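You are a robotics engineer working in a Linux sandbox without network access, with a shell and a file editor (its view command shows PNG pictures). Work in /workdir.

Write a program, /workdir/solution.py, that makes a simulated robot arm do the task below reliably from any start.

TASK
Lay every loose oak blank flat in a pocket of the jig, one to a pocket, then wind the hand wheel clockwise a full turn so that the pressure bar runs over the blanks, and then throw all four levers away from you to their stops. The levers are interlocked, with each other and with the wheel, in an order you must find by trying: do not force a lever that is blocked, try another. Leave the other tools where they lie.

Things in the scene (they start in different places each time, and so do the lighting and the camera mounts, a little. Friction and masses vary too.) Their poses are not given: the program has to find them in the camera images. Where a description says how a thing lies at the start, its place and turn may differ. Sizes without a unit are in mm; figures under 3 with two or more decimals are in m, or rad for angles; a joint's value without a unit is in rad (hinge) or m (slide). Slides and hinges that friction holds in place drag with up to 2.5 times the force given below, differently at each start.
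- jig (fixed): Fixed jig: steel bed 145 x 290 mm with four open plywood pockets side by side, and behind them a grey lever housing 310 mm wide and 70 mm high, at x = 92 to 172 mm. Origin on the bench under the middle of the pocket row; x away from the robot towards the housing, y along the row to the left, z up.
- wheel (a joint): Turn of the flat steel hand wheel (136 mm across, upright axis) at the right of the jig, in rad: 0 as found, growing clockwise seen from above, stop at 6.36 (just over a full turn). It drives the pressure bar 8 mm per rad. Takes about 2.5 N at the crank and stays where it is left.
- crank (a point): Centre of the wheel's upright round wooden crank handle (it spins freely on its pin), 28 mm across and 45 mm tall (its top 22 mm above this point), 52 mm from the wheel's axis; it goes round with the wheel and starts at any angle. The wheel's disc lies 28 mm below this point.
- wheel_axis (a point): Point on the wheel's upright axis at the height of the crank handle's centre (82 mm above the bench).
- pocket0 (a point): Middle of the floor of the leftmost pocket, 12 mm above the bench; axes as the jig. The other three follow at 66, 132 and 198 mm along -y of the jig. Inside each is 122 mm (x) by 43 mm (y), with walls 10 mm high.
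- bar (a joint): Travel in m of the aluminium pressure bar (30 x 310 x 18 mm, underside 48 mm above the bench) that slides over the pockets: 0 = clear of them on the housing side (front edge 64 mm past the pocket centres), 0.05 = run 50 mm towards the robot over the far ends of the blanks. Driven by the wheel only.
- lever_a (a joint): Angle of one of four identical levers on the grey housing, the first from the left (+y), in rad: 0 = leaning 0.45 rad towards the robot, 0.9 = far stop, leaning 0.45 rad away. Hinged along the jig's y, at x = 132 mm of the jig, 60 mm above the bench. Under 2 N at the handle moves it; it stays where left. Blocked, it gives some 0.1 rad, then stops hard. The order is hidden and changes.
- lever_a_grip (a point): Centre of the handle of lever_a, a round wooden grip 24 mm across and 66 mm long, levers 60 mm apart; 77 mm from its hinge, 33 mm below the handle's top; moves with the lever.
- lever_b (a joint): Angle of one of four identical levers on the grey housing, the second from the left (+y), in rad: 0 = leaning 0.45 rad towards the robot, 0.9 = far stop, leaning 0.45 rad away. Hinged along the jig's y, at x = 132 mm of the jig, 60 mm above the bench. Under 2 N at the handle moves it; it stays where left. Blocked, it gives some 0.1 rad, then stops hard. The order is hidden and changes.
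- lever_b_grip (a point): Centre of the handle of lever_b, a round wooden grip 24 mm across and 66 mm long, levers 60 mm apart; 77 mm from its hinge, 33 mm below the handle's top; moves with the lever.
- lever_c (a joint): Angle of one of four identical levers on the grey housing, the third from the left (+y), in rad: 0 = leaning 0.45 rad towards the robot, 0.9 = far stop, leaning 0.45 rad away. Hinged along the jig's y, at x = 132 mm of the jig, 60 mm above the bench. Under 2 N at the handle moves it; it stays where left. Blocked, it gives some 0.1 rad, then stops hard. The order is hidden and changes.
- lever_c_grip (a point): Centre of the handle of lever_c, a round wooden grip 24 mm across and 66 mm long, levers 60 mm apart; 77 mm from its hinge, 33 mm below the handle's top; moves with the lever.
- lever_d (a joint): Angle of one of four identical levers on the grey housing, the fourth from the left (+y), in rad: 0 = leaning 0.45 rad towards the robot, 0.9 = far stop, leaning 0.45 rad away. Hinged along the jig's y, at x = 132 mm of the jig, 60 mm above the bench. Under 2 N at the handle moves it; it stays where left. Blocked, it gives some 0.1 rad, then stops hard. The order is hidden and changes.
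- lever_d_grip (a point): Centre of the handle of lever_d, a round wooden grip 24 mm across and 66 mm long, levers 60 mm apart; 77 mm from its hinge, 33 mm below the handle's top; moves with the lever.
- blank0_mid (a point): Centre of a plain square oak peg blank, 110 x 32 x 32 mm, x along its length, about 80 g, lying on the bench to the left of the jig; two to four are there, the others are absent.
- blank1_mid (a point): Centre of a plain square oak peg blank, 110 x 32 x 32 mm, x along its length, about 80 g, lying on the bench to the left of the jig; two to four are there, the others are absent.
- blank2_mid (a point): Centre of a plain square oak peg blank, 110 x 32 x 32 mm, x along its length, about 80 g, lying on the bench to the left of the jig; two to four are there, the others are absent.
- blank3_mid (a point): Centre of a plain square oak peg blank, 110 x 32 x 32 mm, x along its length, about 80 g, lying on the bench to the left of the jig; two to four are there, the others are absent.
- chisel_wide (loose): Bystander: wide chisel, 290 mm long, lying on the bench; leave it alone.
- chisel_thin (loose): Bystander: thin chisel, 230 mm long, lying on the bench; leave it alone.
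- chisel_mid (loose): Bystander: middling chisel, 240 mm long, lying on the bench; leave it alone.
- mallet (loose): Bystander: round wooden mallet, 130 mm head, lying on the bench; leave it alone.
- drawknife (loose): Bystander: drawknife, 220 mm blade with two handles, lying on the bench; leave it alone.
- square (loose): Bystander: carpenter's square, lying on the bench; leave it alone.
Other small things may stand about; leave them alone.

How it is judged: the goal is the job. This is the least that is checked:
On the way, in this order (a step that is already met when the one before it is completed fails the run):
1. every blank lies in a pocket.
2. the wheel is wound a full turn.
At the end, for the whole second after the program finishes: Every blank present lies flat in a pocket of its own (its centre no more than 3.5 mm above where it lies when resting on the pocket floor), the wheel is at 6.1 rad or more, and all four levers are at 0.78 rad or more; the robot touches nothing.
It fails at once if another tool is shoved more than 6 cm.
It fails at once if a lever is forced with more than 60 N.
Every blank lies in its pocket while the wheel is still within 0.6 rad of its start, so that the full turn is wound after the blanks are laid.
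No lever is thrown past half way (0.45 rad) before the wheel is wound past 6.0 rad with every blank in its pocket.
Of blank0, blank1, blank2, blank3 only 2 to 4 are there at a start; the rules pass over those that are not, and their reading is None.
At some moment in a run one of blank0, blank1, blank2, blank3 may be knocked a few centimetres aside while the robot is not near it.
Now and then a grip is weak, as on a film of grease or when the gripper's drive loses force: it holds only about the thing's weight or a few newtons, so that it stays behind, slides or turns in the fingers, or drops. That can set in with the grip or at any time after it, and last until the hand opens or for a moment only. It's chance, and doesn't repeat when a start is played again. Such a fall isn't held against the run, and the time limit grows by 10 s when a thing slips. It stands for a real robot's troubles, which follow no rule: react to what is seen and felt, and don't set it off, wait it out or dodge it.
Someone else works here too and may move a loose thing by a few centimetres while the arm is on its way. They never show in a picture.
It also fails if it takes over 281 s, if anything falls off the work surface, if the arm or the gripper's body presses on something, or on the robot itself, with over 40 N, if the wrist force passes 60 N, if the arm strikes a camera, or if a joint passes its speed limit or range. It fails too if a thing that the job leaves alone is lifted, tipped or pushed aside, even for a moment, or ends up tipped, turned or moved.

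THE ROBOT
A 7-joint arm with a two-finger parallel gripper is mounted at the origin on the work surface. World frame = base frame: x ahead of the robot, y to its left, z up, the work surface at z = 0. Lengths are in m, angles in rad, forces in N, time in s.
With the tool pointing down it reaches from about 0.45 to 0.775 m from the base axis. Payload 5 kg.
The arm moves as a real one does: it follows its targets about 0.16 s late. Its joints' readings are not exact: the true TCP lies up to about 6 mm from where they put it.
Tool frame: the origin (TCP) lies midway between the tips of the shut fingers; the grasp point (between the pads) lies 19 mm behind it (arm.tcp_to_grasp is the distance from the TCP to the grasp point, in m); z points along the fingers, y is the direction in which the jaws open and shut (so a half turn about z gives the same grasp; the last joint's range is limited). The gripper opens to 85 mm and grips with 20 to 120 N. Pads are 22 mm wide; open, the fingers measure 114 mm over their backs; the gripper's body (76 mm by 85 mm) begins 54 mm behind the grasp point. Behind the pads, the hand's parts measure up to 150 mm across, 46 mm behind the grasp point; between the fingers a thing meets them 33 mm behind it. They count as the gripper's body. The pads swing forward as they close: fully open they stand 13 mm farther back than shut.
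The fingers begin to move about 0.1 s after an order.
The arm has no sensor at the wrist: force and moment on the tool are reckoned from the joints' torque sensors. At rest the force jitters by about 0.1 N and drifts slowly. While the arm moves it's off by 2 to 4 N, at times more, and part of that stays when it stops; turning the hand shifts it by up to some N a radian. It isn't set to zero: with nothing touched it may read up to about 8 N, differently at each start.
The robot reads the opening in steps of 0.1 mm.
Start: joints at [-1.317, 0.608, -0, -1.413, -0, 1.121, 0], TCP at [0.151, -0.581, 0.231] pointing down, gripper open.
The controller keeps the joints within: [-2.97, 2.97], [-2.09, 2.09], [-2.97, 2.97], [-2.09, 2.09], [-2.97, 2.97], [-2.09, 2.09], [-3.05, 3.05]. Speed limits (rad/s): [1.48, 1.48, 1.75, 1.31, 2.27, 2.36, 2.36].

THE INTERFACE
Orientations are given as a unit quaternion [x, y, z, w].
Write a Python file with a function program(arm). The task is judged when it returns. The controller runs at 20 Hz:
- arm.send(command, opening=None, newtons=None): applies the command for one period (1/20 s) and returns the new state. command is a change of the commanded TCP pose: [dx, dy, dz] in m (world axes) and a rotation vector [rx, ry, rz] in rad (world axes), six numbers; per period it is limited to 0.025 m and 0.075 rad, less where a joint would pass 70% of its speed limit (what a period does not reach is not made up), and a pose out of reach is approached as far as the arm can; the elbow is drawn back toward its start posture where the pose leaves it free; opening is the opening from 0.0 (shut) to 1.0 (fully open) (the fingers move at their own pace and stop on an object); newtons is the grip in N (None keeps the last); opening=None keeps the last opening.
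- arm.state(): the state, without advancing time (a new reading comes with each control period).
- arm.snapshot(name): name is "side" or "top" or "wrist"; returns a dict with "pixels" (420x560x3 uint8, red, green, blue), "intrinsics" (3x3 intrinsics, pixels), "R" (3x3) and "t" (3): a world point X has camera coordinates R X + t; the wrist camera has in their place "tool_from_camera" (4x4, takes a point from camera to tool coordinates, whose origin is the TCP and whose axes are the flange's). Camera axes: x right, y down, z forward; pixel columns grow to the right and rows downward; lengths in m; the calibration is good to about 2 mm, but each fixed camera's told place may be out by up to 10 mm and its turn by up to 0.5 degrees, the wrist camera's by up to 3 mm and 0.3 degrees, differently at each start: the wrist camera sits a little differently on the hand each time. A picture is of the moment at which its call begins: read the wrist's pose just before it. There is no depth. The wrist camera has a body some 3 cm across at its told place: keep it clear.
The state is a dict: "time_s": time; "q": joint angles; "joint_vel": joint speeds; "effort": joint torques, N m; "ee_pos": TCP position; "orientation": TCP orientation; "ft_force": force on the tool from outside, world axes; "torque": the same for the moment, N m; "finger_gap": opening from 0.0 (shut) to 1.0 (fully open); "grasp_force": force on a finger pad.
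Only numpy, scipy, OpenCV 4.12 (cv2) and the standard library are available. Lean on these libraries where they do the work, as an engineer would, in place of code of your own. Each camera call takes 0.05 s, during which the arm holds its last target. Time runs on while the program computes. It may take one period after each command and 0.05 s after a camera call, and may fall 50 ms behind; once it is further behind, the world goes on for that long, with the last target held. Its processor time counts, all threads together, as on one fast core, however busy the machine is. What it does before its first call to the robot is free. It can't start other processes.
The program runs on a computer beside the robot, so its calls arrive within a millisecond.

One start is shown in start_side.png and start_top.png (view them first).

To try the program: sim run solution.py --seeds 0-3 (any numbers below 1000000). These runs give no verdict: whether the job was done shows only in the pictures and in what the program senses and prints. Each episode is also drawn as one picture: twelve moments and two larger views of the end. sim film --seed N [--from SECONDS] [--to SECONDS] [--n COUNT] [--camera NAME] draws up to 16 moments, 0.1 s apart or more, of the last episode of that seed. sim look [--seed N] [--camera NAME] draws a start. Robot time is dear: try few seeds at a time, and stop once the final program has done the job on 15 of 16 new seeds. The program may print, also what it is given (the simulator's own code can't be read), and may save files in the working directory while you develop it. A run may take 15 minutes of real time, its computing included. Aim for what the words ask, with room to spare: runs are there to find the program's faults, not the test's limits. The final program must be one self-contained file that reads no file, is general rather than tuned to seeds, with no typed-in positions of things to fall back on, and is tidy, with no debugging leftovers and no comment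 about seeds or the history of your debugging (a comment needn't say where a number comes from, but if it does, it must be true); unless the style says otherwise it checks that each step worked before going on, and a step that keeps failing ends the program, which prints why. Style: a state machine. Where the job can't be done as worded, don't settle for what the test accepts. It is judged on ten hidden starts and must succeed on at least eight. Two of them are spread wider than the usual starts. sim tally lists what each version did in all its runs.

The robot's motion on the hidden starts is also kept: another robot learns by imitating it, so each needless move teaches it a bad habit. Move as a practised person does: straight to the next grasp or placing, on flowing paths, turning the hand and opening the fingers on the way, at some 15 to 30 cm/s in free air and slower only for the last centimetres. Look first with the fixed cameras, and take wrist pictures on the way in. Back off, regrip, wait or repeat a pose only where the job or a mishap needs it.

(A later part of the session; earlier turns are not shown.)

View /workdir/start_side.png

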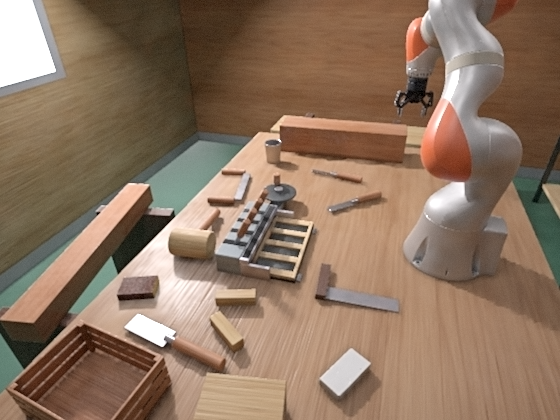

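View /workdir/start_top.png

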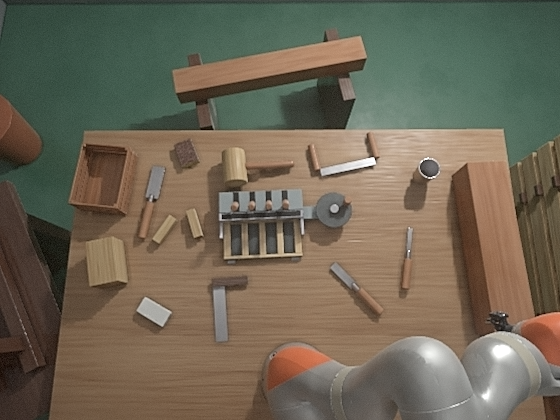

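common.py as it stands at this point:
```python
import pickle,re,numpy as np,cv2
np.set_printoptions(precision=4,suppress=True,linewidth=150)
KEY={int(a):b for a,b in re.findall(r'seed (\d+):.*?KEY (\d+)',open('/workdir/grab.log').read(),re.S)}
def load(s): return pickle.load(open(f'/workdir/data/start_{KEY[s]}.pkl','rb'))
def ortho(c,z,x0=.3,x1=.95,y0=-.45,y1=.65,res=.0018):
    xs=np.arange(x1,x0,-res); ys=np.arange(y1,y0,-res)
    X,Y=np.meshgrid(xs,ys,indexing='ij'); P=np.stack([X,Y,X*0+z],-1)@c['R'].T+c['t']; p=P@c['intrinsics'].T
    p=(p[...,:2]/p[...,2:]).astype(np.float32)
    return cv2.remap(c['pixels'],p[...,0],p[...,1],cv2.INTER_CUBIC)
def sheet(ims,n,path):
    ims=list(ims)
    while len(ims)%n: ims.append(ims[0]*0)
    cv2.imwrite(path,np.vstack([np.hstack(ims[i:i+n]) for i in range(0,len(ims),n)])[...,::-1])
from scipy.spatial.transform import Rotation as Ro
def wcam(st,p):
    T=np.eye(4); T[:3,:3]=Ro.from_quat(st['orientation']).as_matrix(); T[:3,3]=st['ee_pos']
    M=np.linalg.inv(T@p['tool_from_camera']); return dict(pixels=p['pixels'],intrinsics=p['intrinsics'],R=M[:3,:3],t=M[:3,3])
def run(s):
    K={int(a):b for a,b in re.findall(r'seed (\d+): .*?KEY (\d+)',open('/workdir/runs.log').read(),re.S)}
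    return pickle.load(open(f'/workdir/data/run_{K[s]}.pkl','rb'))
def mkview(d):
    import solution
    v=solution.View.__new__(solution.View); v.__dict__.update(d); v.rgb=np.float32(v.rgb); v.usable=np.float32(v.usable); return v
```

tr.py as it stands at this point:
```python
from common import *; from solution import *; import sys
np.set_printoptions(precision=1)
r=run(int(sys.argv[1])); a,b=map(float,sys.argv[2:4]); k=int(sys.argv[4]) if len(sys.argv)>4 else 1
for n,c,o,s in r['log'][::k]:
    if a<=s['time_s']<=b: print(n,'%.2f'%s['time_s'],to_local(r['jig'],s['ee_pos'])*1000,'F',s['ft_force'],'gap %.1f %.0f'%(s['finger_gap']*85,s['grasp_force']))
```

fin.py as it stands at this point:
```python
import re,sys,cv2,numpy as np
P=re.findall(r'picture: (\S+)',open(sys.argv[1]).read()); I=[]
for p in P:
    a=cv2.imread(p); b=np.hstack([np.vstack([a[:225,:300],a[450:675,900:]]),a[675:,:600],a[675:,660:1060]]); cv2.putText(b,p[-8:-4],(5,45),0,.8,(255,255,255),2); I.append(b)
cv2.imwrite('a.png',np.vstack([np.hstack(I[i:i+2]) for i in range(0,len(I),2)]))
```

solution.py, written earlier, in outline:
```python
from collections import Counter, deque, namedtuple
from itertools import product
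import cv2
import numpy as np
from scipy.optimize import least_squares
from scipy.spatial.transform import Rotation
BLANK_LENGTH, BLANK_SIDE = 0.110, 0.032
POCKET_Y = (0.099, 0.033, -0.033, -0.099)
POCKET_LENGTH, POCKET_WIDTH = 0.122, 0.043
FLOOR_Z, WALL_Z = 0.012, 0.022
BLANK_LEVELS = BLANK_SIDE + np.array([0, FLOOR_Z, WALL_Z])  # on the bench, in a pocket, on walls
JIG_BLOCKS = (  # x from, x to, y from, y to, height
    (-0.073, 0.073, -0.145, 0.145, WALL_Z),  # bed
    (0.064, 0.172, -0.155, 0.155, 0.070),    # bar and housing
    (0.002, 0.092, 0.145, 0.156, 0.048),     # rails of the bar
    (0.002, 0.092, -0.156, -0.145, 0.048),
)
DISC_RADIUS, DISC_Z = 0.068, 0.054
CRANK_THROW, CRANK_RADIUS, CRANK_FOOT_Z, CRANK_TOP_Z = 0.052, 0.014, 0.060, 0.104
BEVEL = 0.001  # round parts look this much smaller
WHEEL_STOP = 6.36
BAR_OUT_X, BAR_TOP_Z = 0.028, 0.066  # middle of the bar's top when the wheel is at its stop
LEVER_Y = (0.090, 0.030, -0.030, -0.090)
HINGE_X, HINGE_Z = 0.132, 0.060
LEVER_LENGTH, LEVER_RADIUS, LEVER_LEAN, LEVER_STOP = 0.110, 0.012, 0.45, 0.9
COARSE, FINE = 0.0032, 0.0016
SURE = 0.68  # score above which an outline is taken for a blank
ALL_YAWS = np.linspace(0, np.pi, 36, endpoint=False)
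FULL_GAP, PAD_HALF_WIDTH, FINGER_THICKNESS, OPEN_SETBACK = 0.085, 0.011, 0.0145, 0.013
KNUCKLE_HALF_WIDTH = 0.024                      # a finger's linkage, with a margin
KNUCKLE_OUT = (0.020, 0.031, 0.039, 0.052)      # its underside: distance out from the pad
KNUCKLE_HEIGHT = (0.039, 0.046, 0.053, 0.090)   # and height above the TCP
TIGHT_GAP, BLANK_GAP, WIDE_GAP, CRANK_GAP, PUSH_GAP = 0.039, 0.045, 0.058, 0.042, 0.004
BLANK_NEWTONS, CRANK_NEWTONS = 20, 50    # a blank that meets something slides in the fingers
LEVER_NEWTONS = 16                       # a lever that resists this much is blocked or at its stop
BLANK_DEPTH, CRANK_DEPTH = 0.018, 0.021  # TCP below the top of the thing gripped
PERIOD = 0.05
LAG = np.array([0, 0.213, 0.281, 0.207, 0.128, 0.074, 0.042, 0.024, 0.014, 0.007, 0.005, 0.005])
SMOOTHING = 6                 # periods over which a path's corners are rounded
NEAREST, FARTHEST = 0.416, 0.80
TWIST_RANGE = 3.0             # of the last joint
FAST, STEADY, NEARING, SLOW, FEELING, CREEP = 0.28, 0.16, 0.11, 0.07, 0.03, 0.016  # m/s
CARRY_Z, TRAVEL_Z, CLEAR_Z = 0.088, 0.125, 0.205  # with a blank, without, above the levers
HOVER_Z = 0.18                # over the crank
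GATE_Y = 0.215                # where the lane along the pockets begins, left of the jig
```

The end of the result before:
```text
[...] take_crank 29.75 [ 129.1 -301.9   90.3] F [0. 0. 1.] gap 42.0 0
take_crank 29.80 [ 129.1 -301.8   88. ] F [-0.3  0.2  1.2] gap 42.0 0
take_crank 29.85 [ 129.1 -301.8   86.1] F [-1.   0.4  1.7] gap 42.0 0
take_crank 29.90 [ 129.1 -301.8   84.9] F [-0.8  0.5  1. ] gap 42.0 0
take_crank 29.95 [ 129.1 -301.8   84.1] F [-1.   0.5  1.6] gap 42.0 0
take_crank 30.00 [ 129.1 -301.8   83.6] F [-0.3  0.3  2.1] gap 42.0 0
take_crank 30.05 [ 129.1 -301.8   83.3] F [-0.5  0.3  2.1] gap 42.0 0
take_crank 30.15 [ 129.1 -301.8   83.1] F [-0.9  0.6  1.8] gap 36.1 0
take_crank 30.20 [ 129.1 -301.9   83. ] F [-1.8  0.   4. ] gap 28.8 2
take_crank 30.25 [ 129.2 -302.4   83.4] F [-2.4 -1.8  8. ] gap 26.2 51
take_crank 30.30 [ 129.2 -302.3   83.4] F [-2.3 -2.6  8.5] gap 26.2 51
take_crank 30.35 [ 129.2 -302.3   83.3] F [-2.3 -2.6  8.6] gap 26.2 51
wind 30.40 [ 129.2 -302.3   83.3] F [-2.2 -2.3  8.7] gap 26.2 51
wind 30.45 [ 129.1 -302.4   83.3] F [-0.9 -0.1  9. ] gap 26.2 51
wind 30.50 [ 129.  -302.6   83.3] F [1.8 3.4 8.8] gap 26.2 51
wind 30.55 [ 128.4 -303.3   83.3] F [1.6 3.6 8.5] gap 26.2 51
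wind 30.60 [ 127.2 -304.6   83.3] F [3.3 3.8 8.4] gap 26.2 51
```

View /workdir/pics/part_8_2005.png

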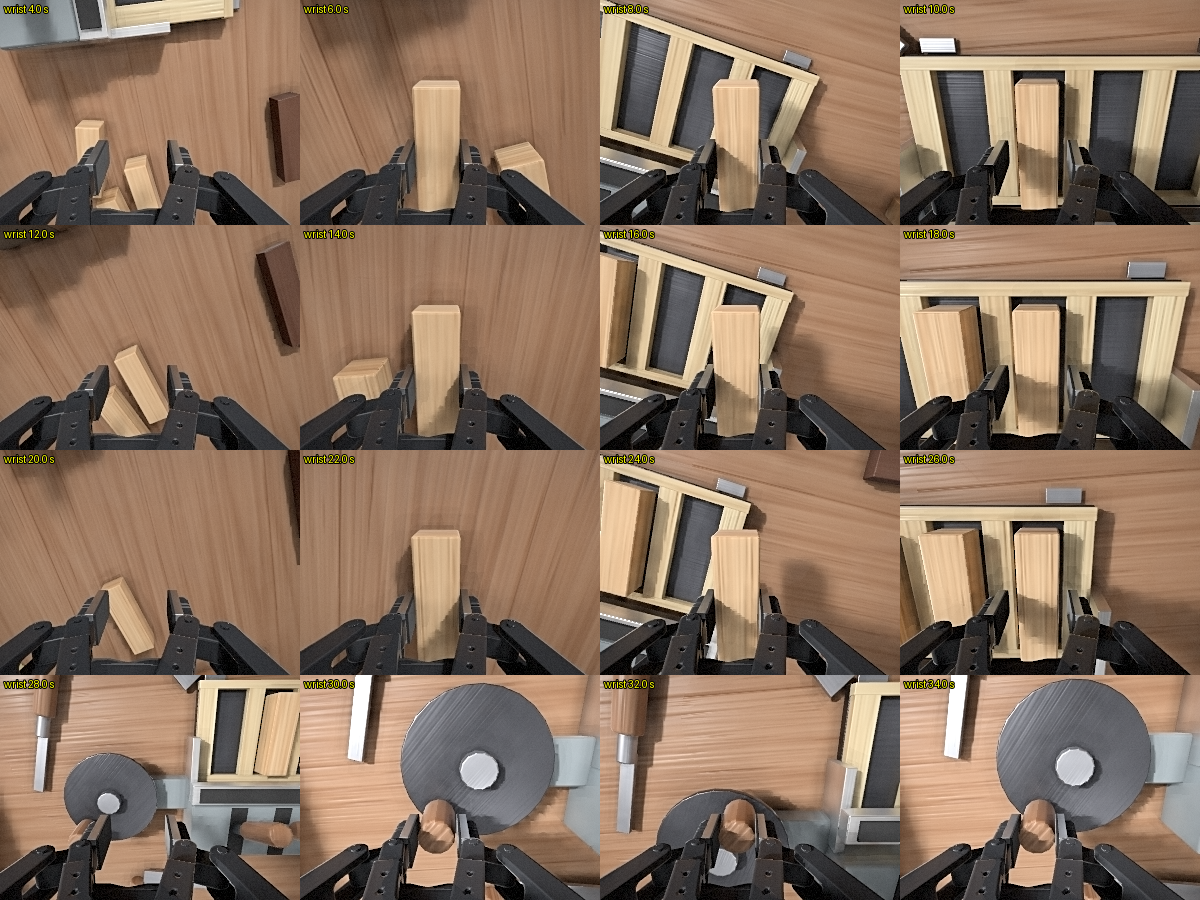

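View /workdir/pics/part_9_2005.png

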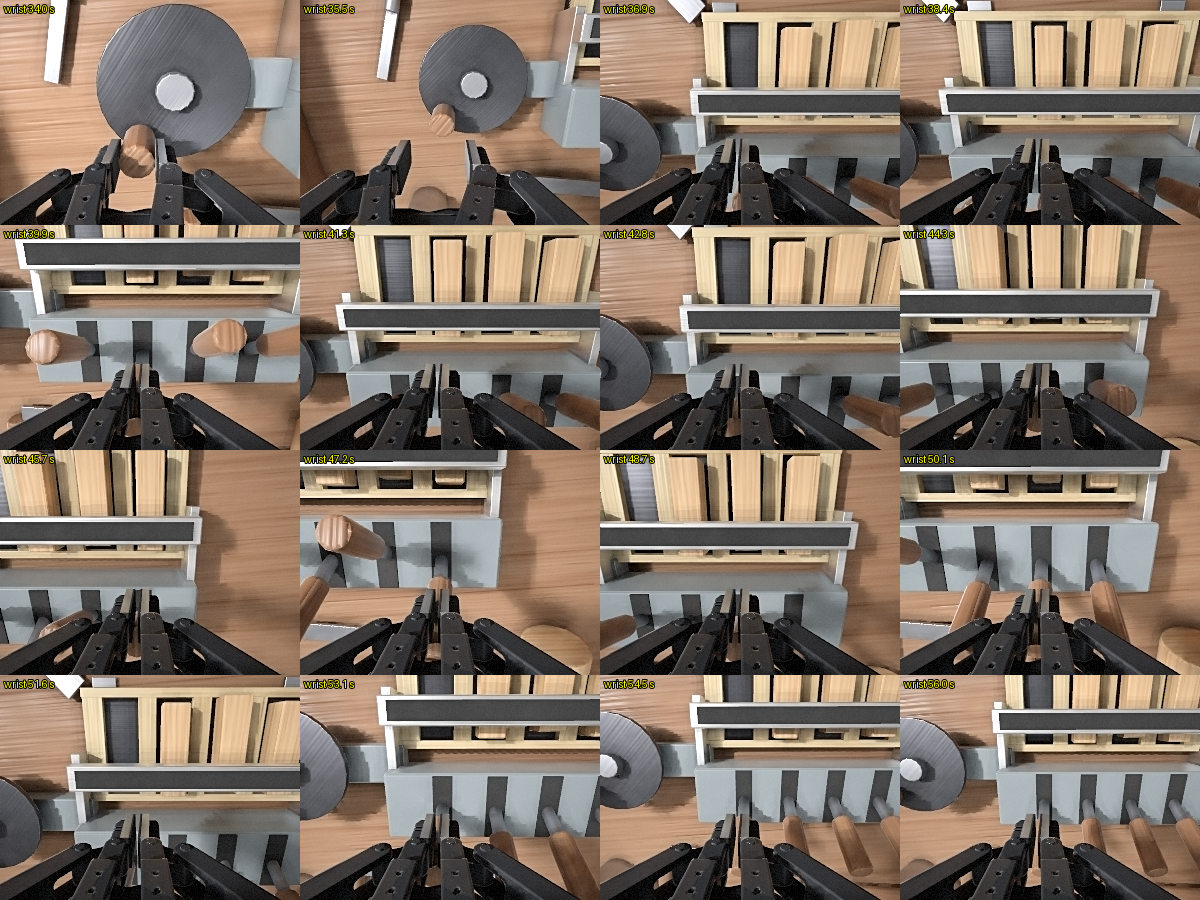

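```bash
cd /workdir && python3 - <<'EOF'
from common import *; from solution import to_local
np.set_printoptions(precision=1)
for k in (5575543,5885892,5881723,5854342,5692470,5867560):
    r=pickle.load(open(f'data/run_{k}.pkl','rb')); L=r['log']
    F=np.array([l[3]['ft_force'] for l in L]); n=np.linalg.norm(F-F[0],axis=1)*np.array([l[0]=='lay' for l in L]); i=n.argmax(); print(k)
    for l in L[i-7:i+5]: s=l[3]; print('  %.2f'%s['time_s'],to_local(r['jig'],s['ee_pos'])*1000,s['ft_force']-F[0],'dz %.1f gap %.1f %.0f'%(l[1][2]*1000,s['finger_gap']*85,s['grasp_force']))
EOF
python3 tr.py 2005 8.2 10.1; grep -B6 "KEY 5575543\|KEY 5885892\|KEY 5881723" runs.log | grep -o "^seed.*ran\|'wrist_N': [0-9.]*\|KEY [0-9]*"
```

```bash
cd /workdir && sim film --seed 2005 --from 4 --to 34 --n 16 --camera wrist; python3 - <<'EOF'
import cv2,numpy as np,glob,os
a=cv2.imread('pics/part_8_2005.png'); b=cv2.imread(max(glob.glob('pics/part_*_2005.png'),key=os.path.getmtime))
t=lambda im,k: cv2.resize(im[k//4*225+55:k//4*225+225,k%4*300+80:k%4*300+200],None,fx=2.2,fy=2.2,interpolation=cv2.INTER_CUBIC)
cv2.imwrite('b.png',np.vstack([np.hstack([t(im,k) for k in(1,2,5,6,9,10)]) for im in(a,b)]))
EOF
```

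View /workdir/b.png

```text
5575543
  12.35 [ -1.3 -97.7  41.5] [-0.2 -1.1  0.7] dz -2.8 gap 30.6 50
  12.40 [ -1.3 -97.7  38.6] [-1.  -0.8  0.8] dz -2.2 gap 30.6 50
  12.45 [ -1.2 -97.8  35.8] [-1.2 -0.7  0.5] dz -1.6 gap 30.6 50
  12.50 [ -1.3 -97.8  33.4] [-0.5 -1.4 -0.4] dz -1.0 gap 30.6 50
  12.55 [ -1.3 -97.8  31.4] [-1.1 -1.2 -0.2] dz -0.4 gap 30.6 50
  12.60 [ -1.3 -97.8  29.9] [-1.6 -1.5 -0.8] dz 0.0 gap 30.6 50
  12.65 [ -1.3 -97.8  29.1] [-12.5   2.   51.7] dz 0.0 gap 30.6 56
  12.70 [ -1.2 -97.8  29.1] [-15.4   3.2  58.8] dz 2.5 gap 30.6 56
  12.75 [ -1.3 -97.8  29.3] [-7.4  1.7 24.2] dz 0.0 gap 30.6 52
  12.80 [ -1.3 -97.8  29.3] [-2.5 -1.4  1. ] dz 0.0 gap 36.5 0
  12.85 [ -1.5 -97.8  29.6] [-2.4 -1.7  1.7] dz 0.0 gap 43.8 0
  12.90 [ -1.5 -97.8  29.8] [-2.2 -1.7  0.7] dz 1.3 gap 46.0 0
5885892
  59.34 [-0.3 98.8 46.1] [2.7 0.5 0.1] dz -2.6 gap 31.3 20
  59.39 [-0.3 98.8 43. ] [ 2.7 -0.7  0.3] dz -2.5 gap 31.3 20
  59.44 [-0.3 98.8 40.1] [ 3.  -0.2 -0.1] dz -2.4 gap 31.3 20
  59.49 [-0.3 98.8 37.3] [ 3.6 -0.4  0.5] dz -2.4 gap 31.3 20
  59.54 [-0.3 98.8 34.8] [ 3.8 -0.1  0.6] dz -1.9 gap 31.3 20
  59.59 [-0.3 98.8 32.4] [ 3.3 -1.3  0.8] dz -1.5 gap 31.3 20
  59.64 [-0.3 98.8 30.2] [ 2.8 -1.4  0.5] dz -1.1 gap 31.3 20
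  59.69 [-0.3 98.8 28.6] [-5.4 -1.8 52.1] dz -0.7 gap 31.3 26
  59.74 [ 0.  98.7 27.8] [-4.  -4.  49.1] dz 6.7 gap 31.3 27
  59.79 [-0.  98.8 28.1] [ 3.9 -1.3  0.5] dz 0.0 gap 31.3 21
  59.84 [-0.3 98.7 28.8] [ 3.7 -1.5  0.9] dz 0.0 gap 37.2 0
  59.89 [-0.4 98.6 29.7] [ 3.8 -1.5  0.9] dz 0.0 gap 44.0 0
5881723
  29.42 [-0.4 32.9 39.1] [-1.5  2.8  0.7] dz -1.5 gap 31.1 27
  29.47 [-0.4 32.9 37.5] [-2.6  2.8 -0.1] dz -1.5 gap 31.1 27
  29.52 [-0.4 32.9 36.1] [-1.8  2.2  0.6] dz -1.4 gap 31.1 27
  29.57 [-0.4 32.9 34.6] [-2.   3.1  0.1] dz -1.2 gap 31.1 27
  29.62 [-0.4 32.8 33.2] [-0.9  2.4  0.1] dz -0.9 gap 31.1 27
  29.67 [-0.4 32.9 31.9] [-1.1  2.1 -0.3] dz -0.7 gap 31.1 27
  29.72 [-0.4 32.8 31. ] [-10.9   0.3  43. ] dz -0.4 gap 31.1 32
  29.77 [-0.2 32.9 30.9] [-12.9  -0.3  52.8] dz 5.1 gap 31.1 33
  29.87 [-0.4 32.8 31.8] [-0.5  2.2  0.6] dz 0.0 gap 37.0 0
  29.92 [-0.6 32.8 32.4] [-0.9  1.9  0.2] dz 0.0 gap 43.9 0
  29.97 [-0.6 32.7 32.9] [-0.4  1.7  0. ] dz 1.3 gap 44.9 0
  30.02 [-0.7 32.7 33.5] [-0.2  1.8 -1. ] dz 2.7 gap 44.9 0
5854342
  10.41 [  9.9 -97.5  40.5] [-9.3 -1.7  3. ] dz -2.3 gap 31.5 20
  10.46 [ 10.  -97.5  38.2] [-12.1  -0.2   3.9] dz -1.9 gap 31.5 20
  10.51 [ 10.  -97.5  36. ] [-13.7   0.7   3.3] dz -1.5 gap 31.5 20
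  10.56 [ 10.1 -97.4  33.9] [-14.7  -0.2   5.6] dz -1.1 gap 31.5 21
  10.61 [ 10.7 -97.4  32.3] [-11.   -0.7   6.9] dz -0.7 gap 31.5 21
  10.66 [ 11.1 -97.4  30.9] [-10.1  -1.    7.5] dz -0.3 gap 31.5 21
  10.71 [ 11.4 -97.5  29.9] [-9.  -1.   7.8] dz 0.0 gap 31.5 21
  10.76 [ 11.6 -97.4  29.4] [-14.1  -0.1  29. ] dz 2.5 gap 31.5 24
  10.81 [ 11.6 -97.4  29.5] [-8.6 -1.1  6.7] dz 0.0 gap 31.5 21
  10.86 [ 12.2 -97.5  29.9] [ 3.1 -1.9  2.4] dz 0.0 gap 37.2 0
  10.91 [ 12.4 -97.5  30.3] [ 3.  -2.6  2. ] dz 0.0 gap 44.6 0
  10.96 [ 12.4 -97.5  30.6] [ 3.3 -2.6  1.3] dz 1.3 gap 46.0 0
5692470
  9.10 [-0.5 33.5 36.9] [-0.1 -0.  -0.1] dz -1.2 gap 31.1 27
  9.15 [-0.5 33.6 35.5] [-0.3  0.3 -0.1] dz -0.9 gap 31.1 27
  9.20 [-0.5 33.5 34.3] [ 0.3  1.4 -0.7] dz -0.7 gap 31.1 27
  9.25 [-0.5 33.5 33.2] [ 0.2  0.8 -0.5] dz -0.4 gap 31.1 27
  9.30 [-0.5 33.5 32.3] [-0.3  0.4 -0.5] dz -0.2 gap 31.1 27
  9.35 [-0.5 33.5 31.7] [-0.2 -0.   0.4] dz 0.0 gap 31.1 27
  9.40 [-0.5 33.6 31.3] [-1.2 -0.5  6.9] dz 0.0 gap 31.1 28
  9.45 [-0.5 33.5 31.2] [-5.1 -0.9 22.3] dz 0.0 gap 31.1 30
  9.55 [-0.4 33.5 30.9] [0.5 0.2 0.9] dz 0.0 gap 37.0 0
  9.60 [-0.5 33.5 30.8] [0.9 0.3 1.1] dz 0.0 gap 43.9 0
  9.65 [-0.5 33.5 30.8] [1.  0.3 1. ] dz 1.3 gap 44.9 0
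  9.70 [-0.5 33.5 31.1] [1.2 0.8 0.2] dz 2.7 gap 44.9 0
5867560
  9.95 [ -0.3 -32.8  34.8] [0.4 7.7 0.3] dz -1.1 gap 31.3 20
  10.00 [ -0.3 -32.8  33. ] [-0.4  7.2 -0.3] dz -0.7 gap 31.3 20
  10.05 [ -0.4 -32.8  31.6] [-1.1  7.   0.1] dz -0.3 gap 31.3 20
  10.10 [ -0.4 -32.8  30.5] [-1.5  7.4  0.5] dz 0.0 gap 31.3 20
  10.15 [ -0.4 -32.8  29.8] [-1.4  6.8  0.3] dz 0.0 gap 31.3 20
  10.20 [ -0.4 -32.8  29.4] [-0.9  7.1  3.1] dz 0.0 gap 31.3 20
  10.25 [ -0.3 -32.8  29.2] [-0.9  7.7  6.7] dz 0.0 gap 31.3 21
  10.30 [ -0.3 -32.8  29.1] [-3.3  7.9 15.7] dz 0.0 gap 31.3 22
  10.35 [ -0.3 -32.8  29. ] [-1.3  6.7  1.7] dz 0.0 gap 37.2 0
  10.40 [ -0.3 -32.8  28.9] [-1.2  6.6  1.7] dz 0.0 gap 44.4 0
  10.45 [ -0.3 -32.9  28.9] [-1.1  6.6  1.4] dz 1.3 gap 46.0 0
  10.50 [ -0.3 -32.8  29.2] [-1.1  6.6  0.7] dz 2.7 gap 46.0 0
lay 8.20 [ 0.1 27.1 90.6] F [-0.1  3.  -1.4] gap 31.3 20
lay 8.25 [-0.3 14.  90.3] F [ 0.4  1.4 -1.8] gap 31.3 20
lay 8.30 [-0.7  2.2 89.7] F [1.  1.8 0.7] gap 31.3 20
lay 8.35 [-1.  -8.  88.4] F [-0.3  1.8  0.6] gap 31.3 20
lay 8.40 [ -1.3 -16.1  86.3] F [-0.1  0.7 -0.3] gap 31.3 20
lay 8.45 [ -1.6 -22.1  83.4] F [ 1.  -1.2  1.6] gap 31.3 20
lay 8.50 [ -1.6 -26.1  79.7] F [ 0.9 -0.7  0.8] gap 31.3 20
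lay 8.60 [ -1.8 -29.9  72. ] F [ 0.1 -0.7 -0.1] gap 31.3 20
lay 8.65 [ -1.7 -30.8  68.8] F [-0.4  0.4  1.2] gap 31.3 20
lay 8.70 [ -1.5 -31.2  65.3] F [0.4 0.8 0.5] gap 31.3 20
lay 8.75 [ -1.4 -31.6  61.8] F [ 0.1  0.8 -0.3] gap 31.3 20
lay 8.80 [ -1.3 -31.8  58.6] F [ 0.5  1.7 -0.1] gap 31.3 20
lay 8.85 [ -1.1 -32.   55.7] F [-0.   1.1  0.1] gap 31.3 20
lay 8.90 [ -1.  -32.1  53.2] F [ 1.   0.4 -0.1] gap 31.3 20
lay 8.95 [ -0.9 -32.2  51.1] F [ 0.8  0.9 -0.2] gap 31.3 20
lay 9.00 [ -0.8 -32.3  49.2] F [1.1 1.3 0.2] gap 31.3 20
lay 9.05 [ -0.7 -32.3  47.5] F [1.2 1.4 0.9] gap 31.3 20
lay 9.10 [ -0.7 -32.4  45.9] F [0.4 0.6 0.5] gap 31.3 20
lay 9.15 [ -0.6 -32.4  44.4] F [0.4 0.9 0.1] gap 31.3 20
lay 9.20 [ -0.6 -32.4  42.9] F [0.1 0.8 0.5] gap 31.3 20
lay 9.25 [ -0.6 -32.4  41.3] F [-0.2  0.8  0.1] gap 31.3 20
lay 9.30 [ -0.6 -32.4  39.8] F [-1.   1.4  0.5] gap 31.3 20
lay 9.35 [ -0.6 -32.4  38.3] F [-0.9  1.4  1.1] gap 31.3 20
lay 9.40 [ -0.6 -32.4  36.8] F [-0.8  0.8  1.4] gap 31.3 20
lay 9.45 [ -0.6 -32.4  35.4] F [-0.7 -0.2  1.8] gap 31.3 20
lay 9.50 [ -0.6 -32.4  34.2] F [-0.4  0.9  1.3] gap 31.3 20
lay 9.55 [ -0.6 -32.4  33.1] F [-0.1  1.4  0.8] gap 31.3 20
lay 9.60 [ -0.6 -32.4  32.2] F [0.4 1.9 0.4] gap 31.3 20
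lay 9.65 [ -0.6 -32.4  31.6] F [0.6 1.7 0.2] gap 31.3 20
lay 9.70 [ -0.6 -32.4  31.2] F [0.2 2.  0.2] gap 31.3 20
lay 9.75 [ -0.6 -32.4  30.9] F [0.4 1.9 0.1] gap 31.3 20
lay 9.85 [ -0.6 -32.4  30.7] F [0.2 2.  1.2] gap 37.2 0
lay 9.90 [ -0.6 -32.4  30.7] F [0.3 2.1 1.2] gap 44.0 0
inspect 9.95 [ -0.6 -32.4  30.7] F [0.3 2.1 0.9] gap 44.9 0
inspect 10.00 [ -0.6 -32.4  31. ] F [0.5 2.  0.1] gap 44.9 0
inspect 10.05 [ -0.6 -32.4  31.9] F [ 0.4  1.9 -1.6] gap 44.9 0
inspect 10.10 [ -0.7 -32.4  33.9] F [-0.1  1.3 -0.9] gap 44.9 0
seed 2: ran
'wrist_N': 50.56
KEY 5575543
KEY 5881723
KEY 5881723
KEY 5881723
KEY 5885892
KEY 5881723
```

```text
picture: /workdir/pics/part_10_2005.png
```

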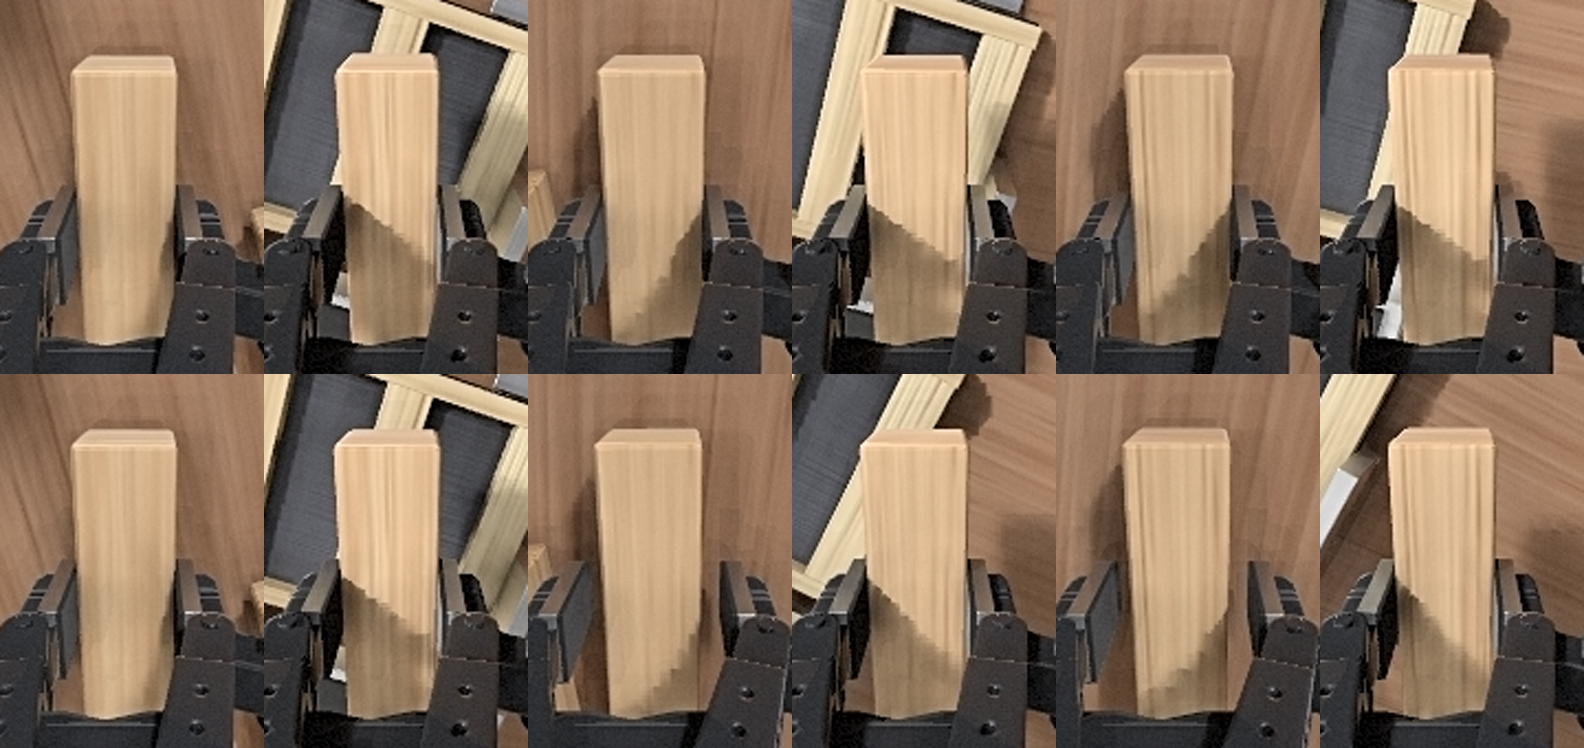

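```bash
cd /workdir && md5sum solution.py; sim run solution.py --seeds 2008-2015 | tee f3.log | sed 's/(forces smoothed.*limit)//' | grep -v "printed:\|drawn"; python3 fin.py f3.log; sim tally | tail -6
```

View /workdir/a.png

```text
1178aa4629d89428452690fc5e40abd8  solution.py
seed 2008: ran (61.16 s, 0.06 s of it while the program computed)
  peaks : {'wrist_N': 49.73, 'joint_speed': 0.62}; upsets: ['blank0 knocked at 10.7 s']
    22.4 s: a blank slipped from the fingers
    Done: blanks laid, wheel wound, levers thrown.
seed 2009: ran (65.8 s, 0.05 s of it while the program computed)
  peaks : {'wrist_N': 25.07, 'joint_speed': 0.61}; upsets: ['blank0 was moved 31 mm at 3.8 s', 'blank2 knocked at 46.0 s']
    Done: blanks laid, wheel wound, levers thrown.
seed 2010: ran (67.22 s, 0.12 s of it while the program computed)
  peaks : {'wrist_N': 48.03, 'joint_speed': 0.62}; upsets: ['blank0 knocked at 27.5 s']
    4.4 s: a blank is not where it was
    Done: blanks laid, wheel wound, levers thrown.
seed 2011: ran (49.25 s)
  peaks : {'wrist_N': 27.16, 'joint_speed': 0.61}; upsets: ['blank2 was moved 30 mm at 4.1 s', 'blank3 knocked at 43.4 s']
    Done: blanks laid, wheel wound, levers thrown.
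seed 2012: ran (51.35 s, 0.05 s of it while the program computed)
  peaks : {'wrist_N': 27.75, 'joint_speed': 0.66}
    6.3 s: a blank slipped from the fingers
    Done: blanks laid, wheel wound, levers thrown.
seed 2013: ran (59.0 s, 0.05 s of it while the program computed)
  peaks : {'wrist_N': 25.03, 'joint_speed': 0.56}; upsets: ['blank1 was moved 24 mm at 3.3 s', 'blank3 knocked at 39.4 s']
    14.8 s: a blank slipped from the fingers
    Done: blanks laid, wheel wound, levers thrown.
seed 2014: ran (49.3 s)
  peaks : {'wrist_N': 23.93, 'joint_speed': 0.58}; upsets: ['blank1 was moved 28 mm at 11.1 s']
    Done: blanks laid, wheel wound, levers thrown.
seed 2015: ran (54.16 s, 0.06 s of it while the program computed)
  peaks : {'wrist_N': 28.51, 'joint_speed': 0.67}; upsets: ['blank0 was moved 31 mm at 3.7 s']
    Done: blanks laid, wheel wound, levers thrown.
8 run
version 13, dev.py: 1 runs, on seeds 15; peak wrist force 26 N, highest fall 31 mm, largest shift of a thing to be left alone 0 mm
version 14, dev.py: 3 runs, on seeds 25-27; peak wrist force 30 N, highest fall 0 mm, largest shift of a thing to be left alone 0 mm
version 15, solution.py: 8 runs, on seeds 1000-1007; peak wrist force 60 N, highest fall 0 mm, largest shift of a thing to be left alone 0 mm
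version 16, dev.py: 1 runs, on seeds 1002; peak wrist force 65 N, highest fall 0 mm, largest shift of a thing to be left alone 0 mm
version 17, dev.py: 2 runs, on seeds 1002,2005; peak wrist force 27 N, highest fall 0 mm, largest shift of a thing to be left alone 0 mm
version 18, solution.py as it stands: 16 runs, on seeds 2000-2015; peak wrist force 50 N, highest fall 0 mm, largest shift of a thing to be left alone 1 mm
```

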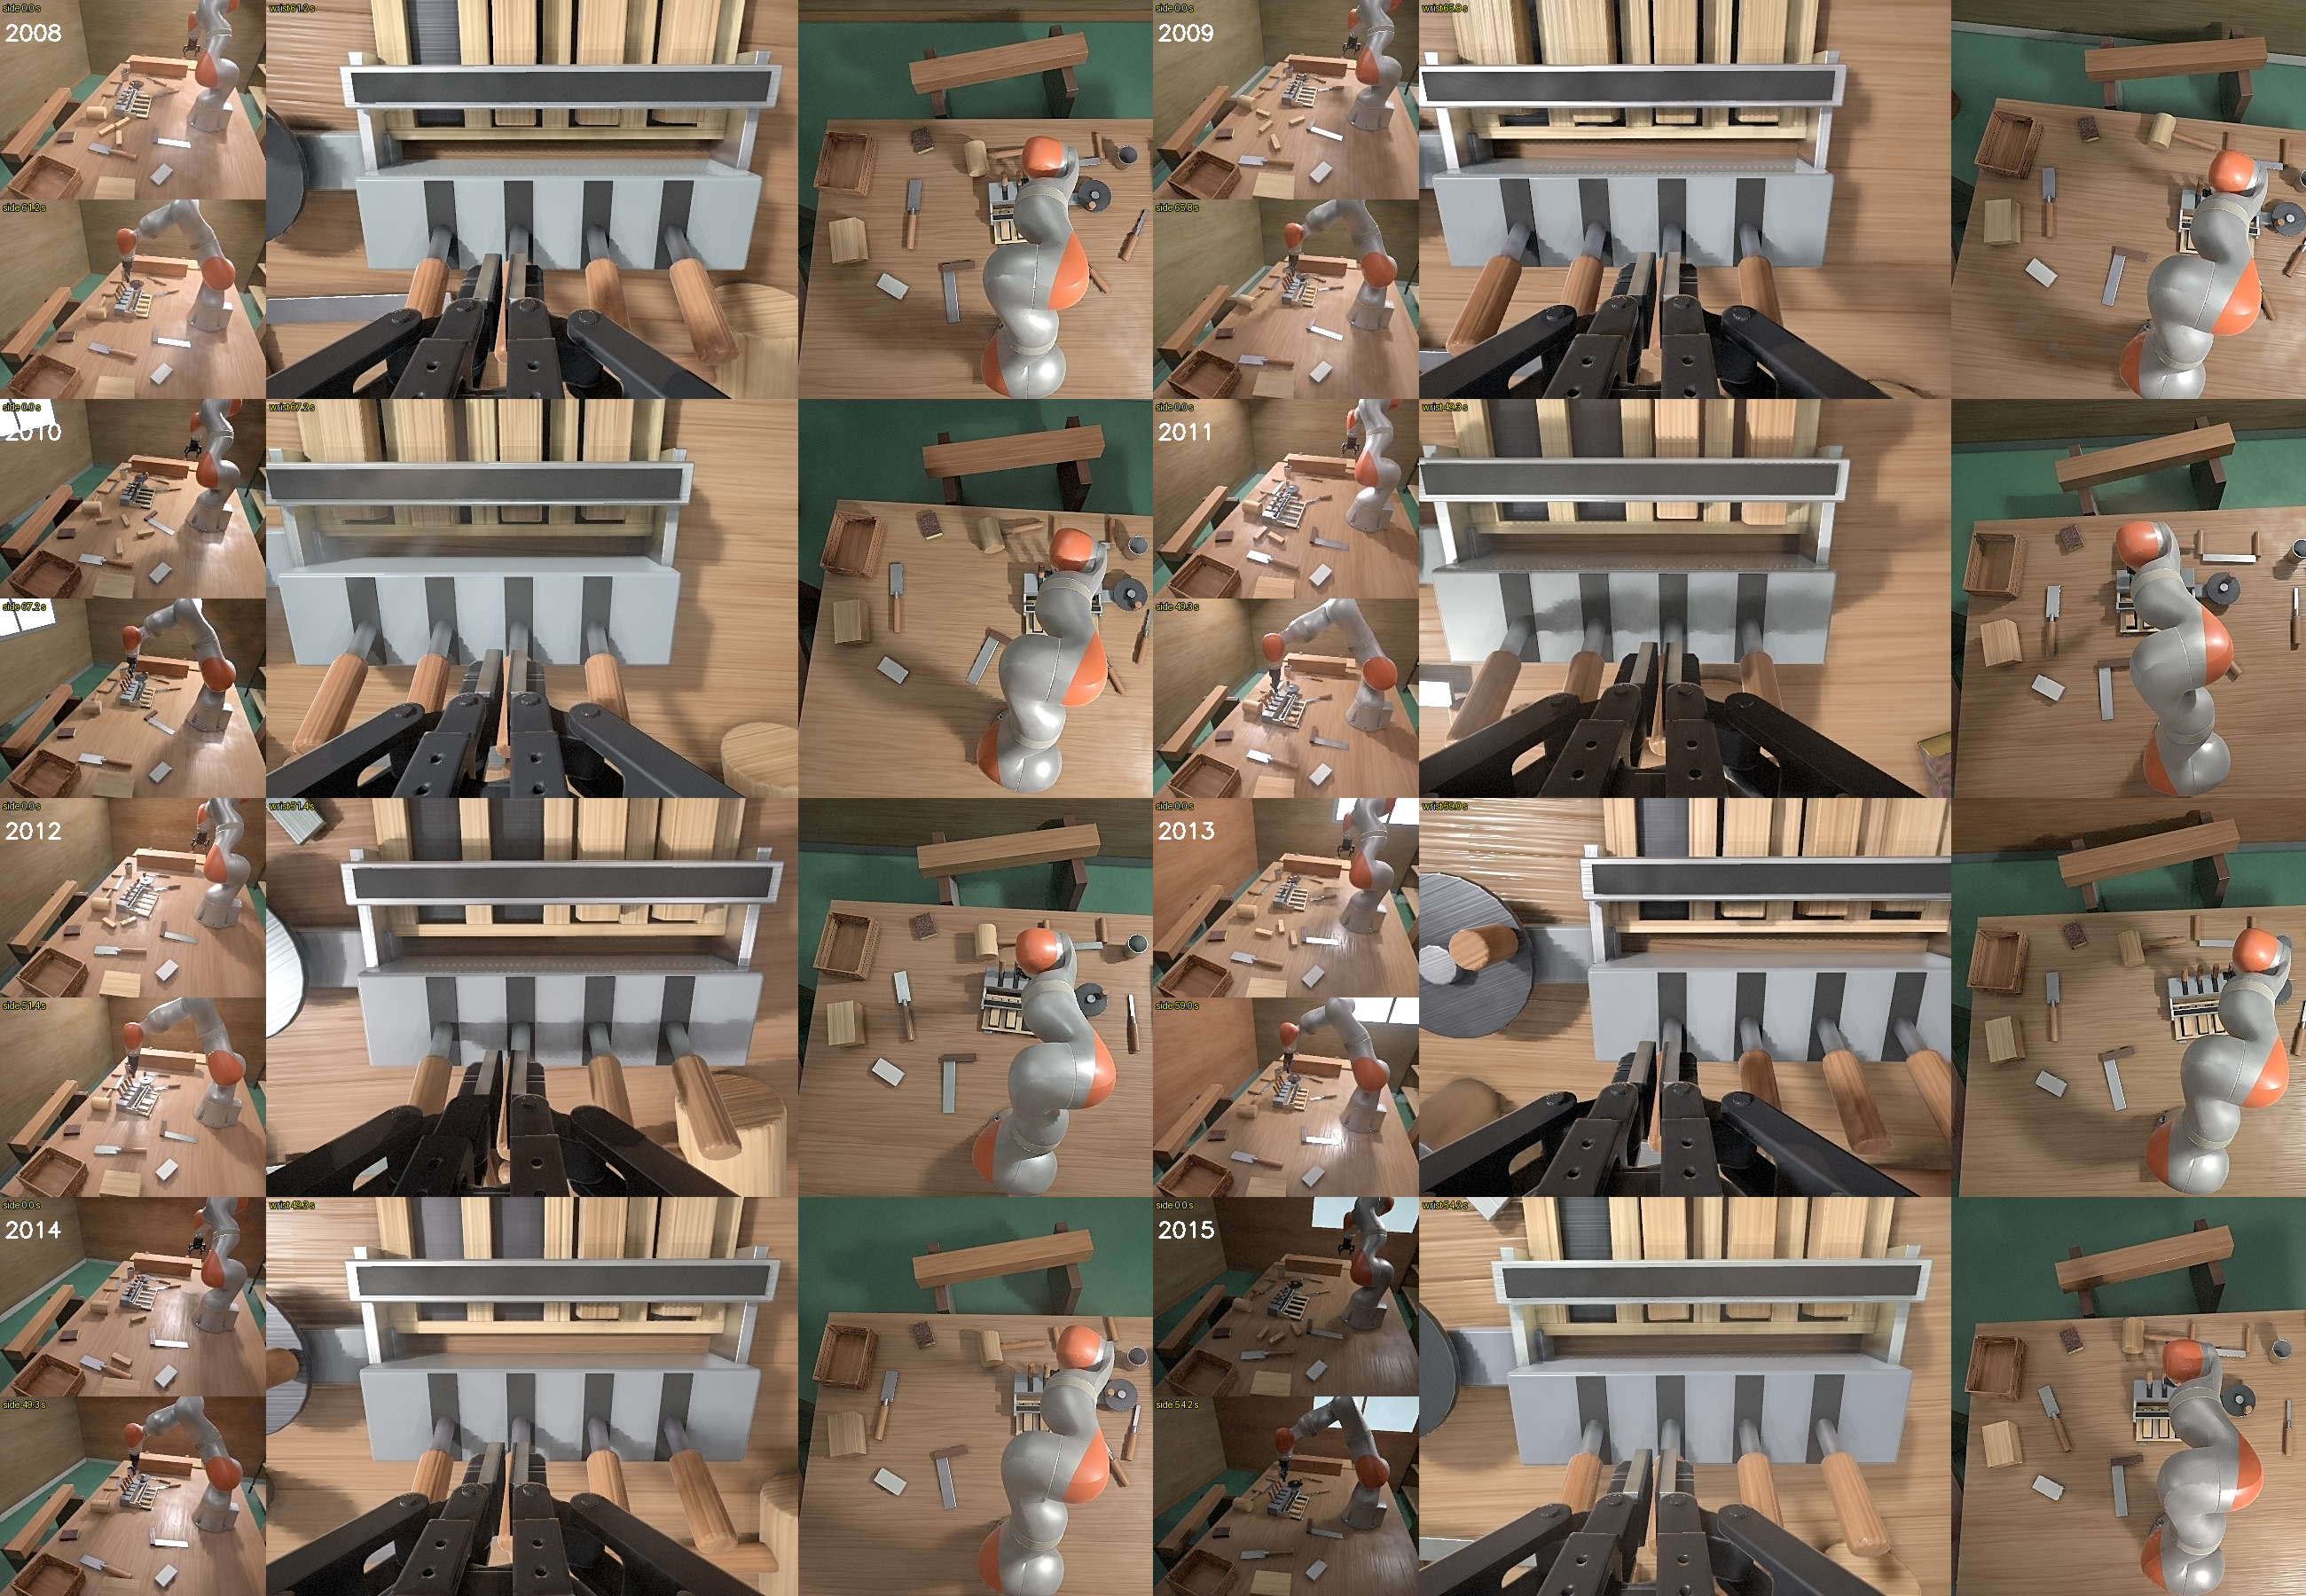

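```bash
cd /workdir && cp $(sim film --seed 2008 --from 4.5 --to 27 --n 16 --camera wrist | awk '{print $2}') c1.png; cp $(sim film --seed 2010 --from 3.6 --to 12.6 --n 16 --camera wrist | awk '{print $2}') c2.png; md5sum solution.py
```

View /workdir/c1.png

View /workdir/c2.png

```text
1178aa4629d89428452690fc5e40abd8  solution.py
```

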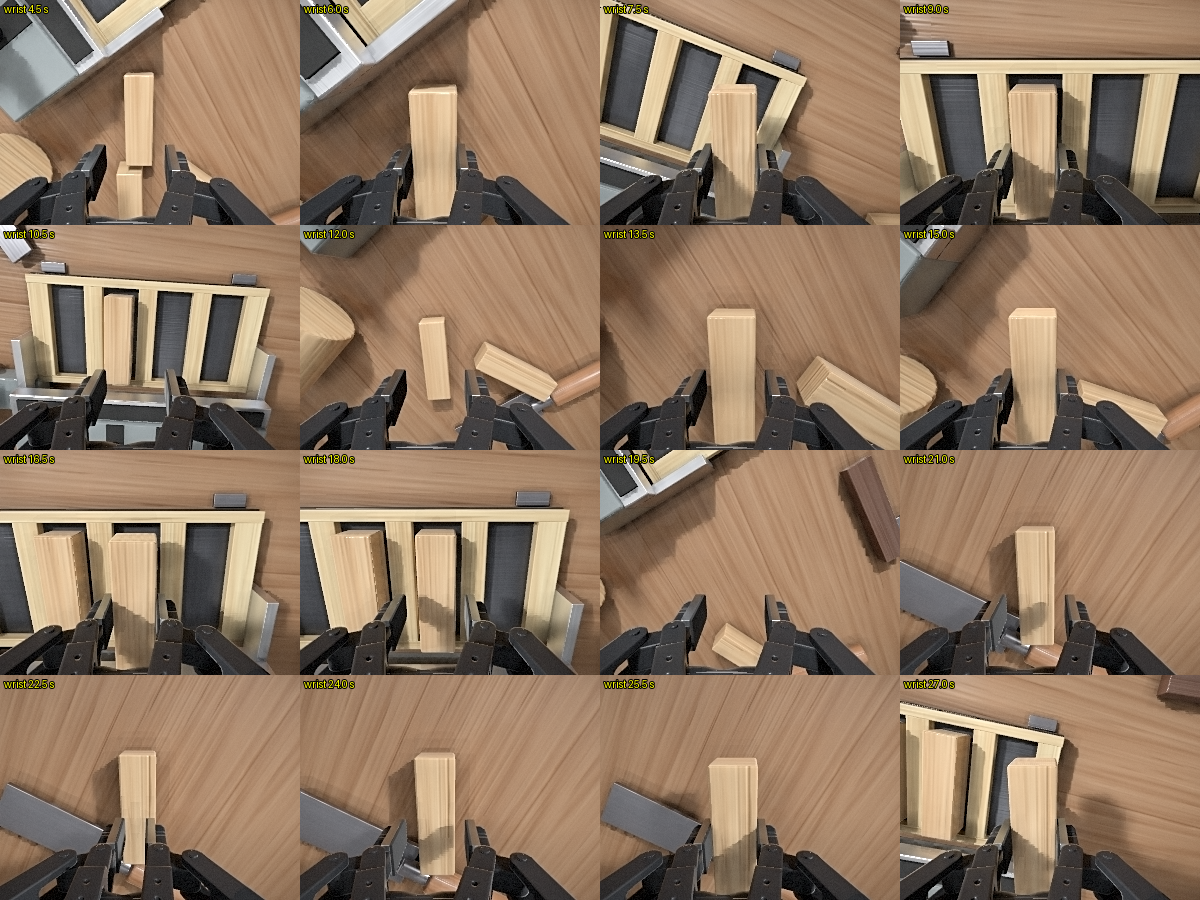

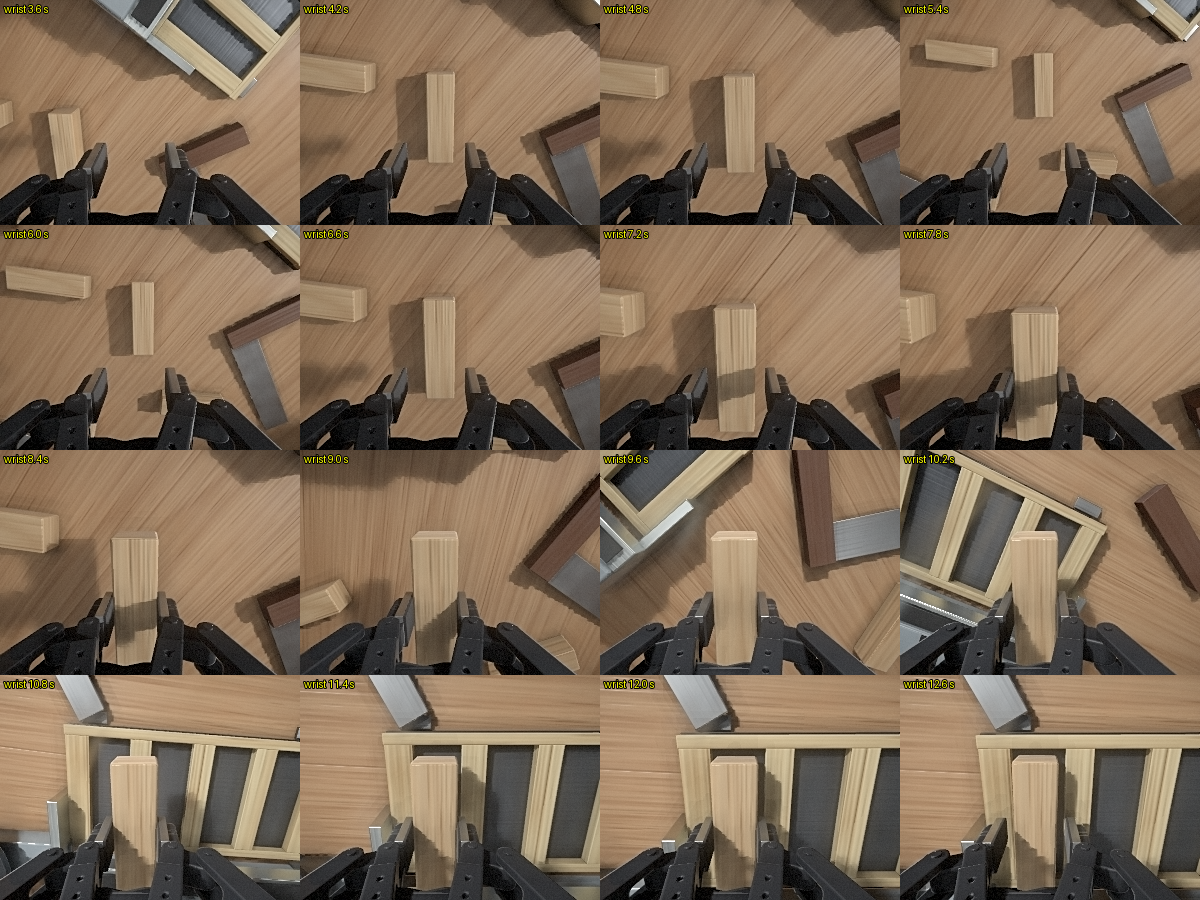

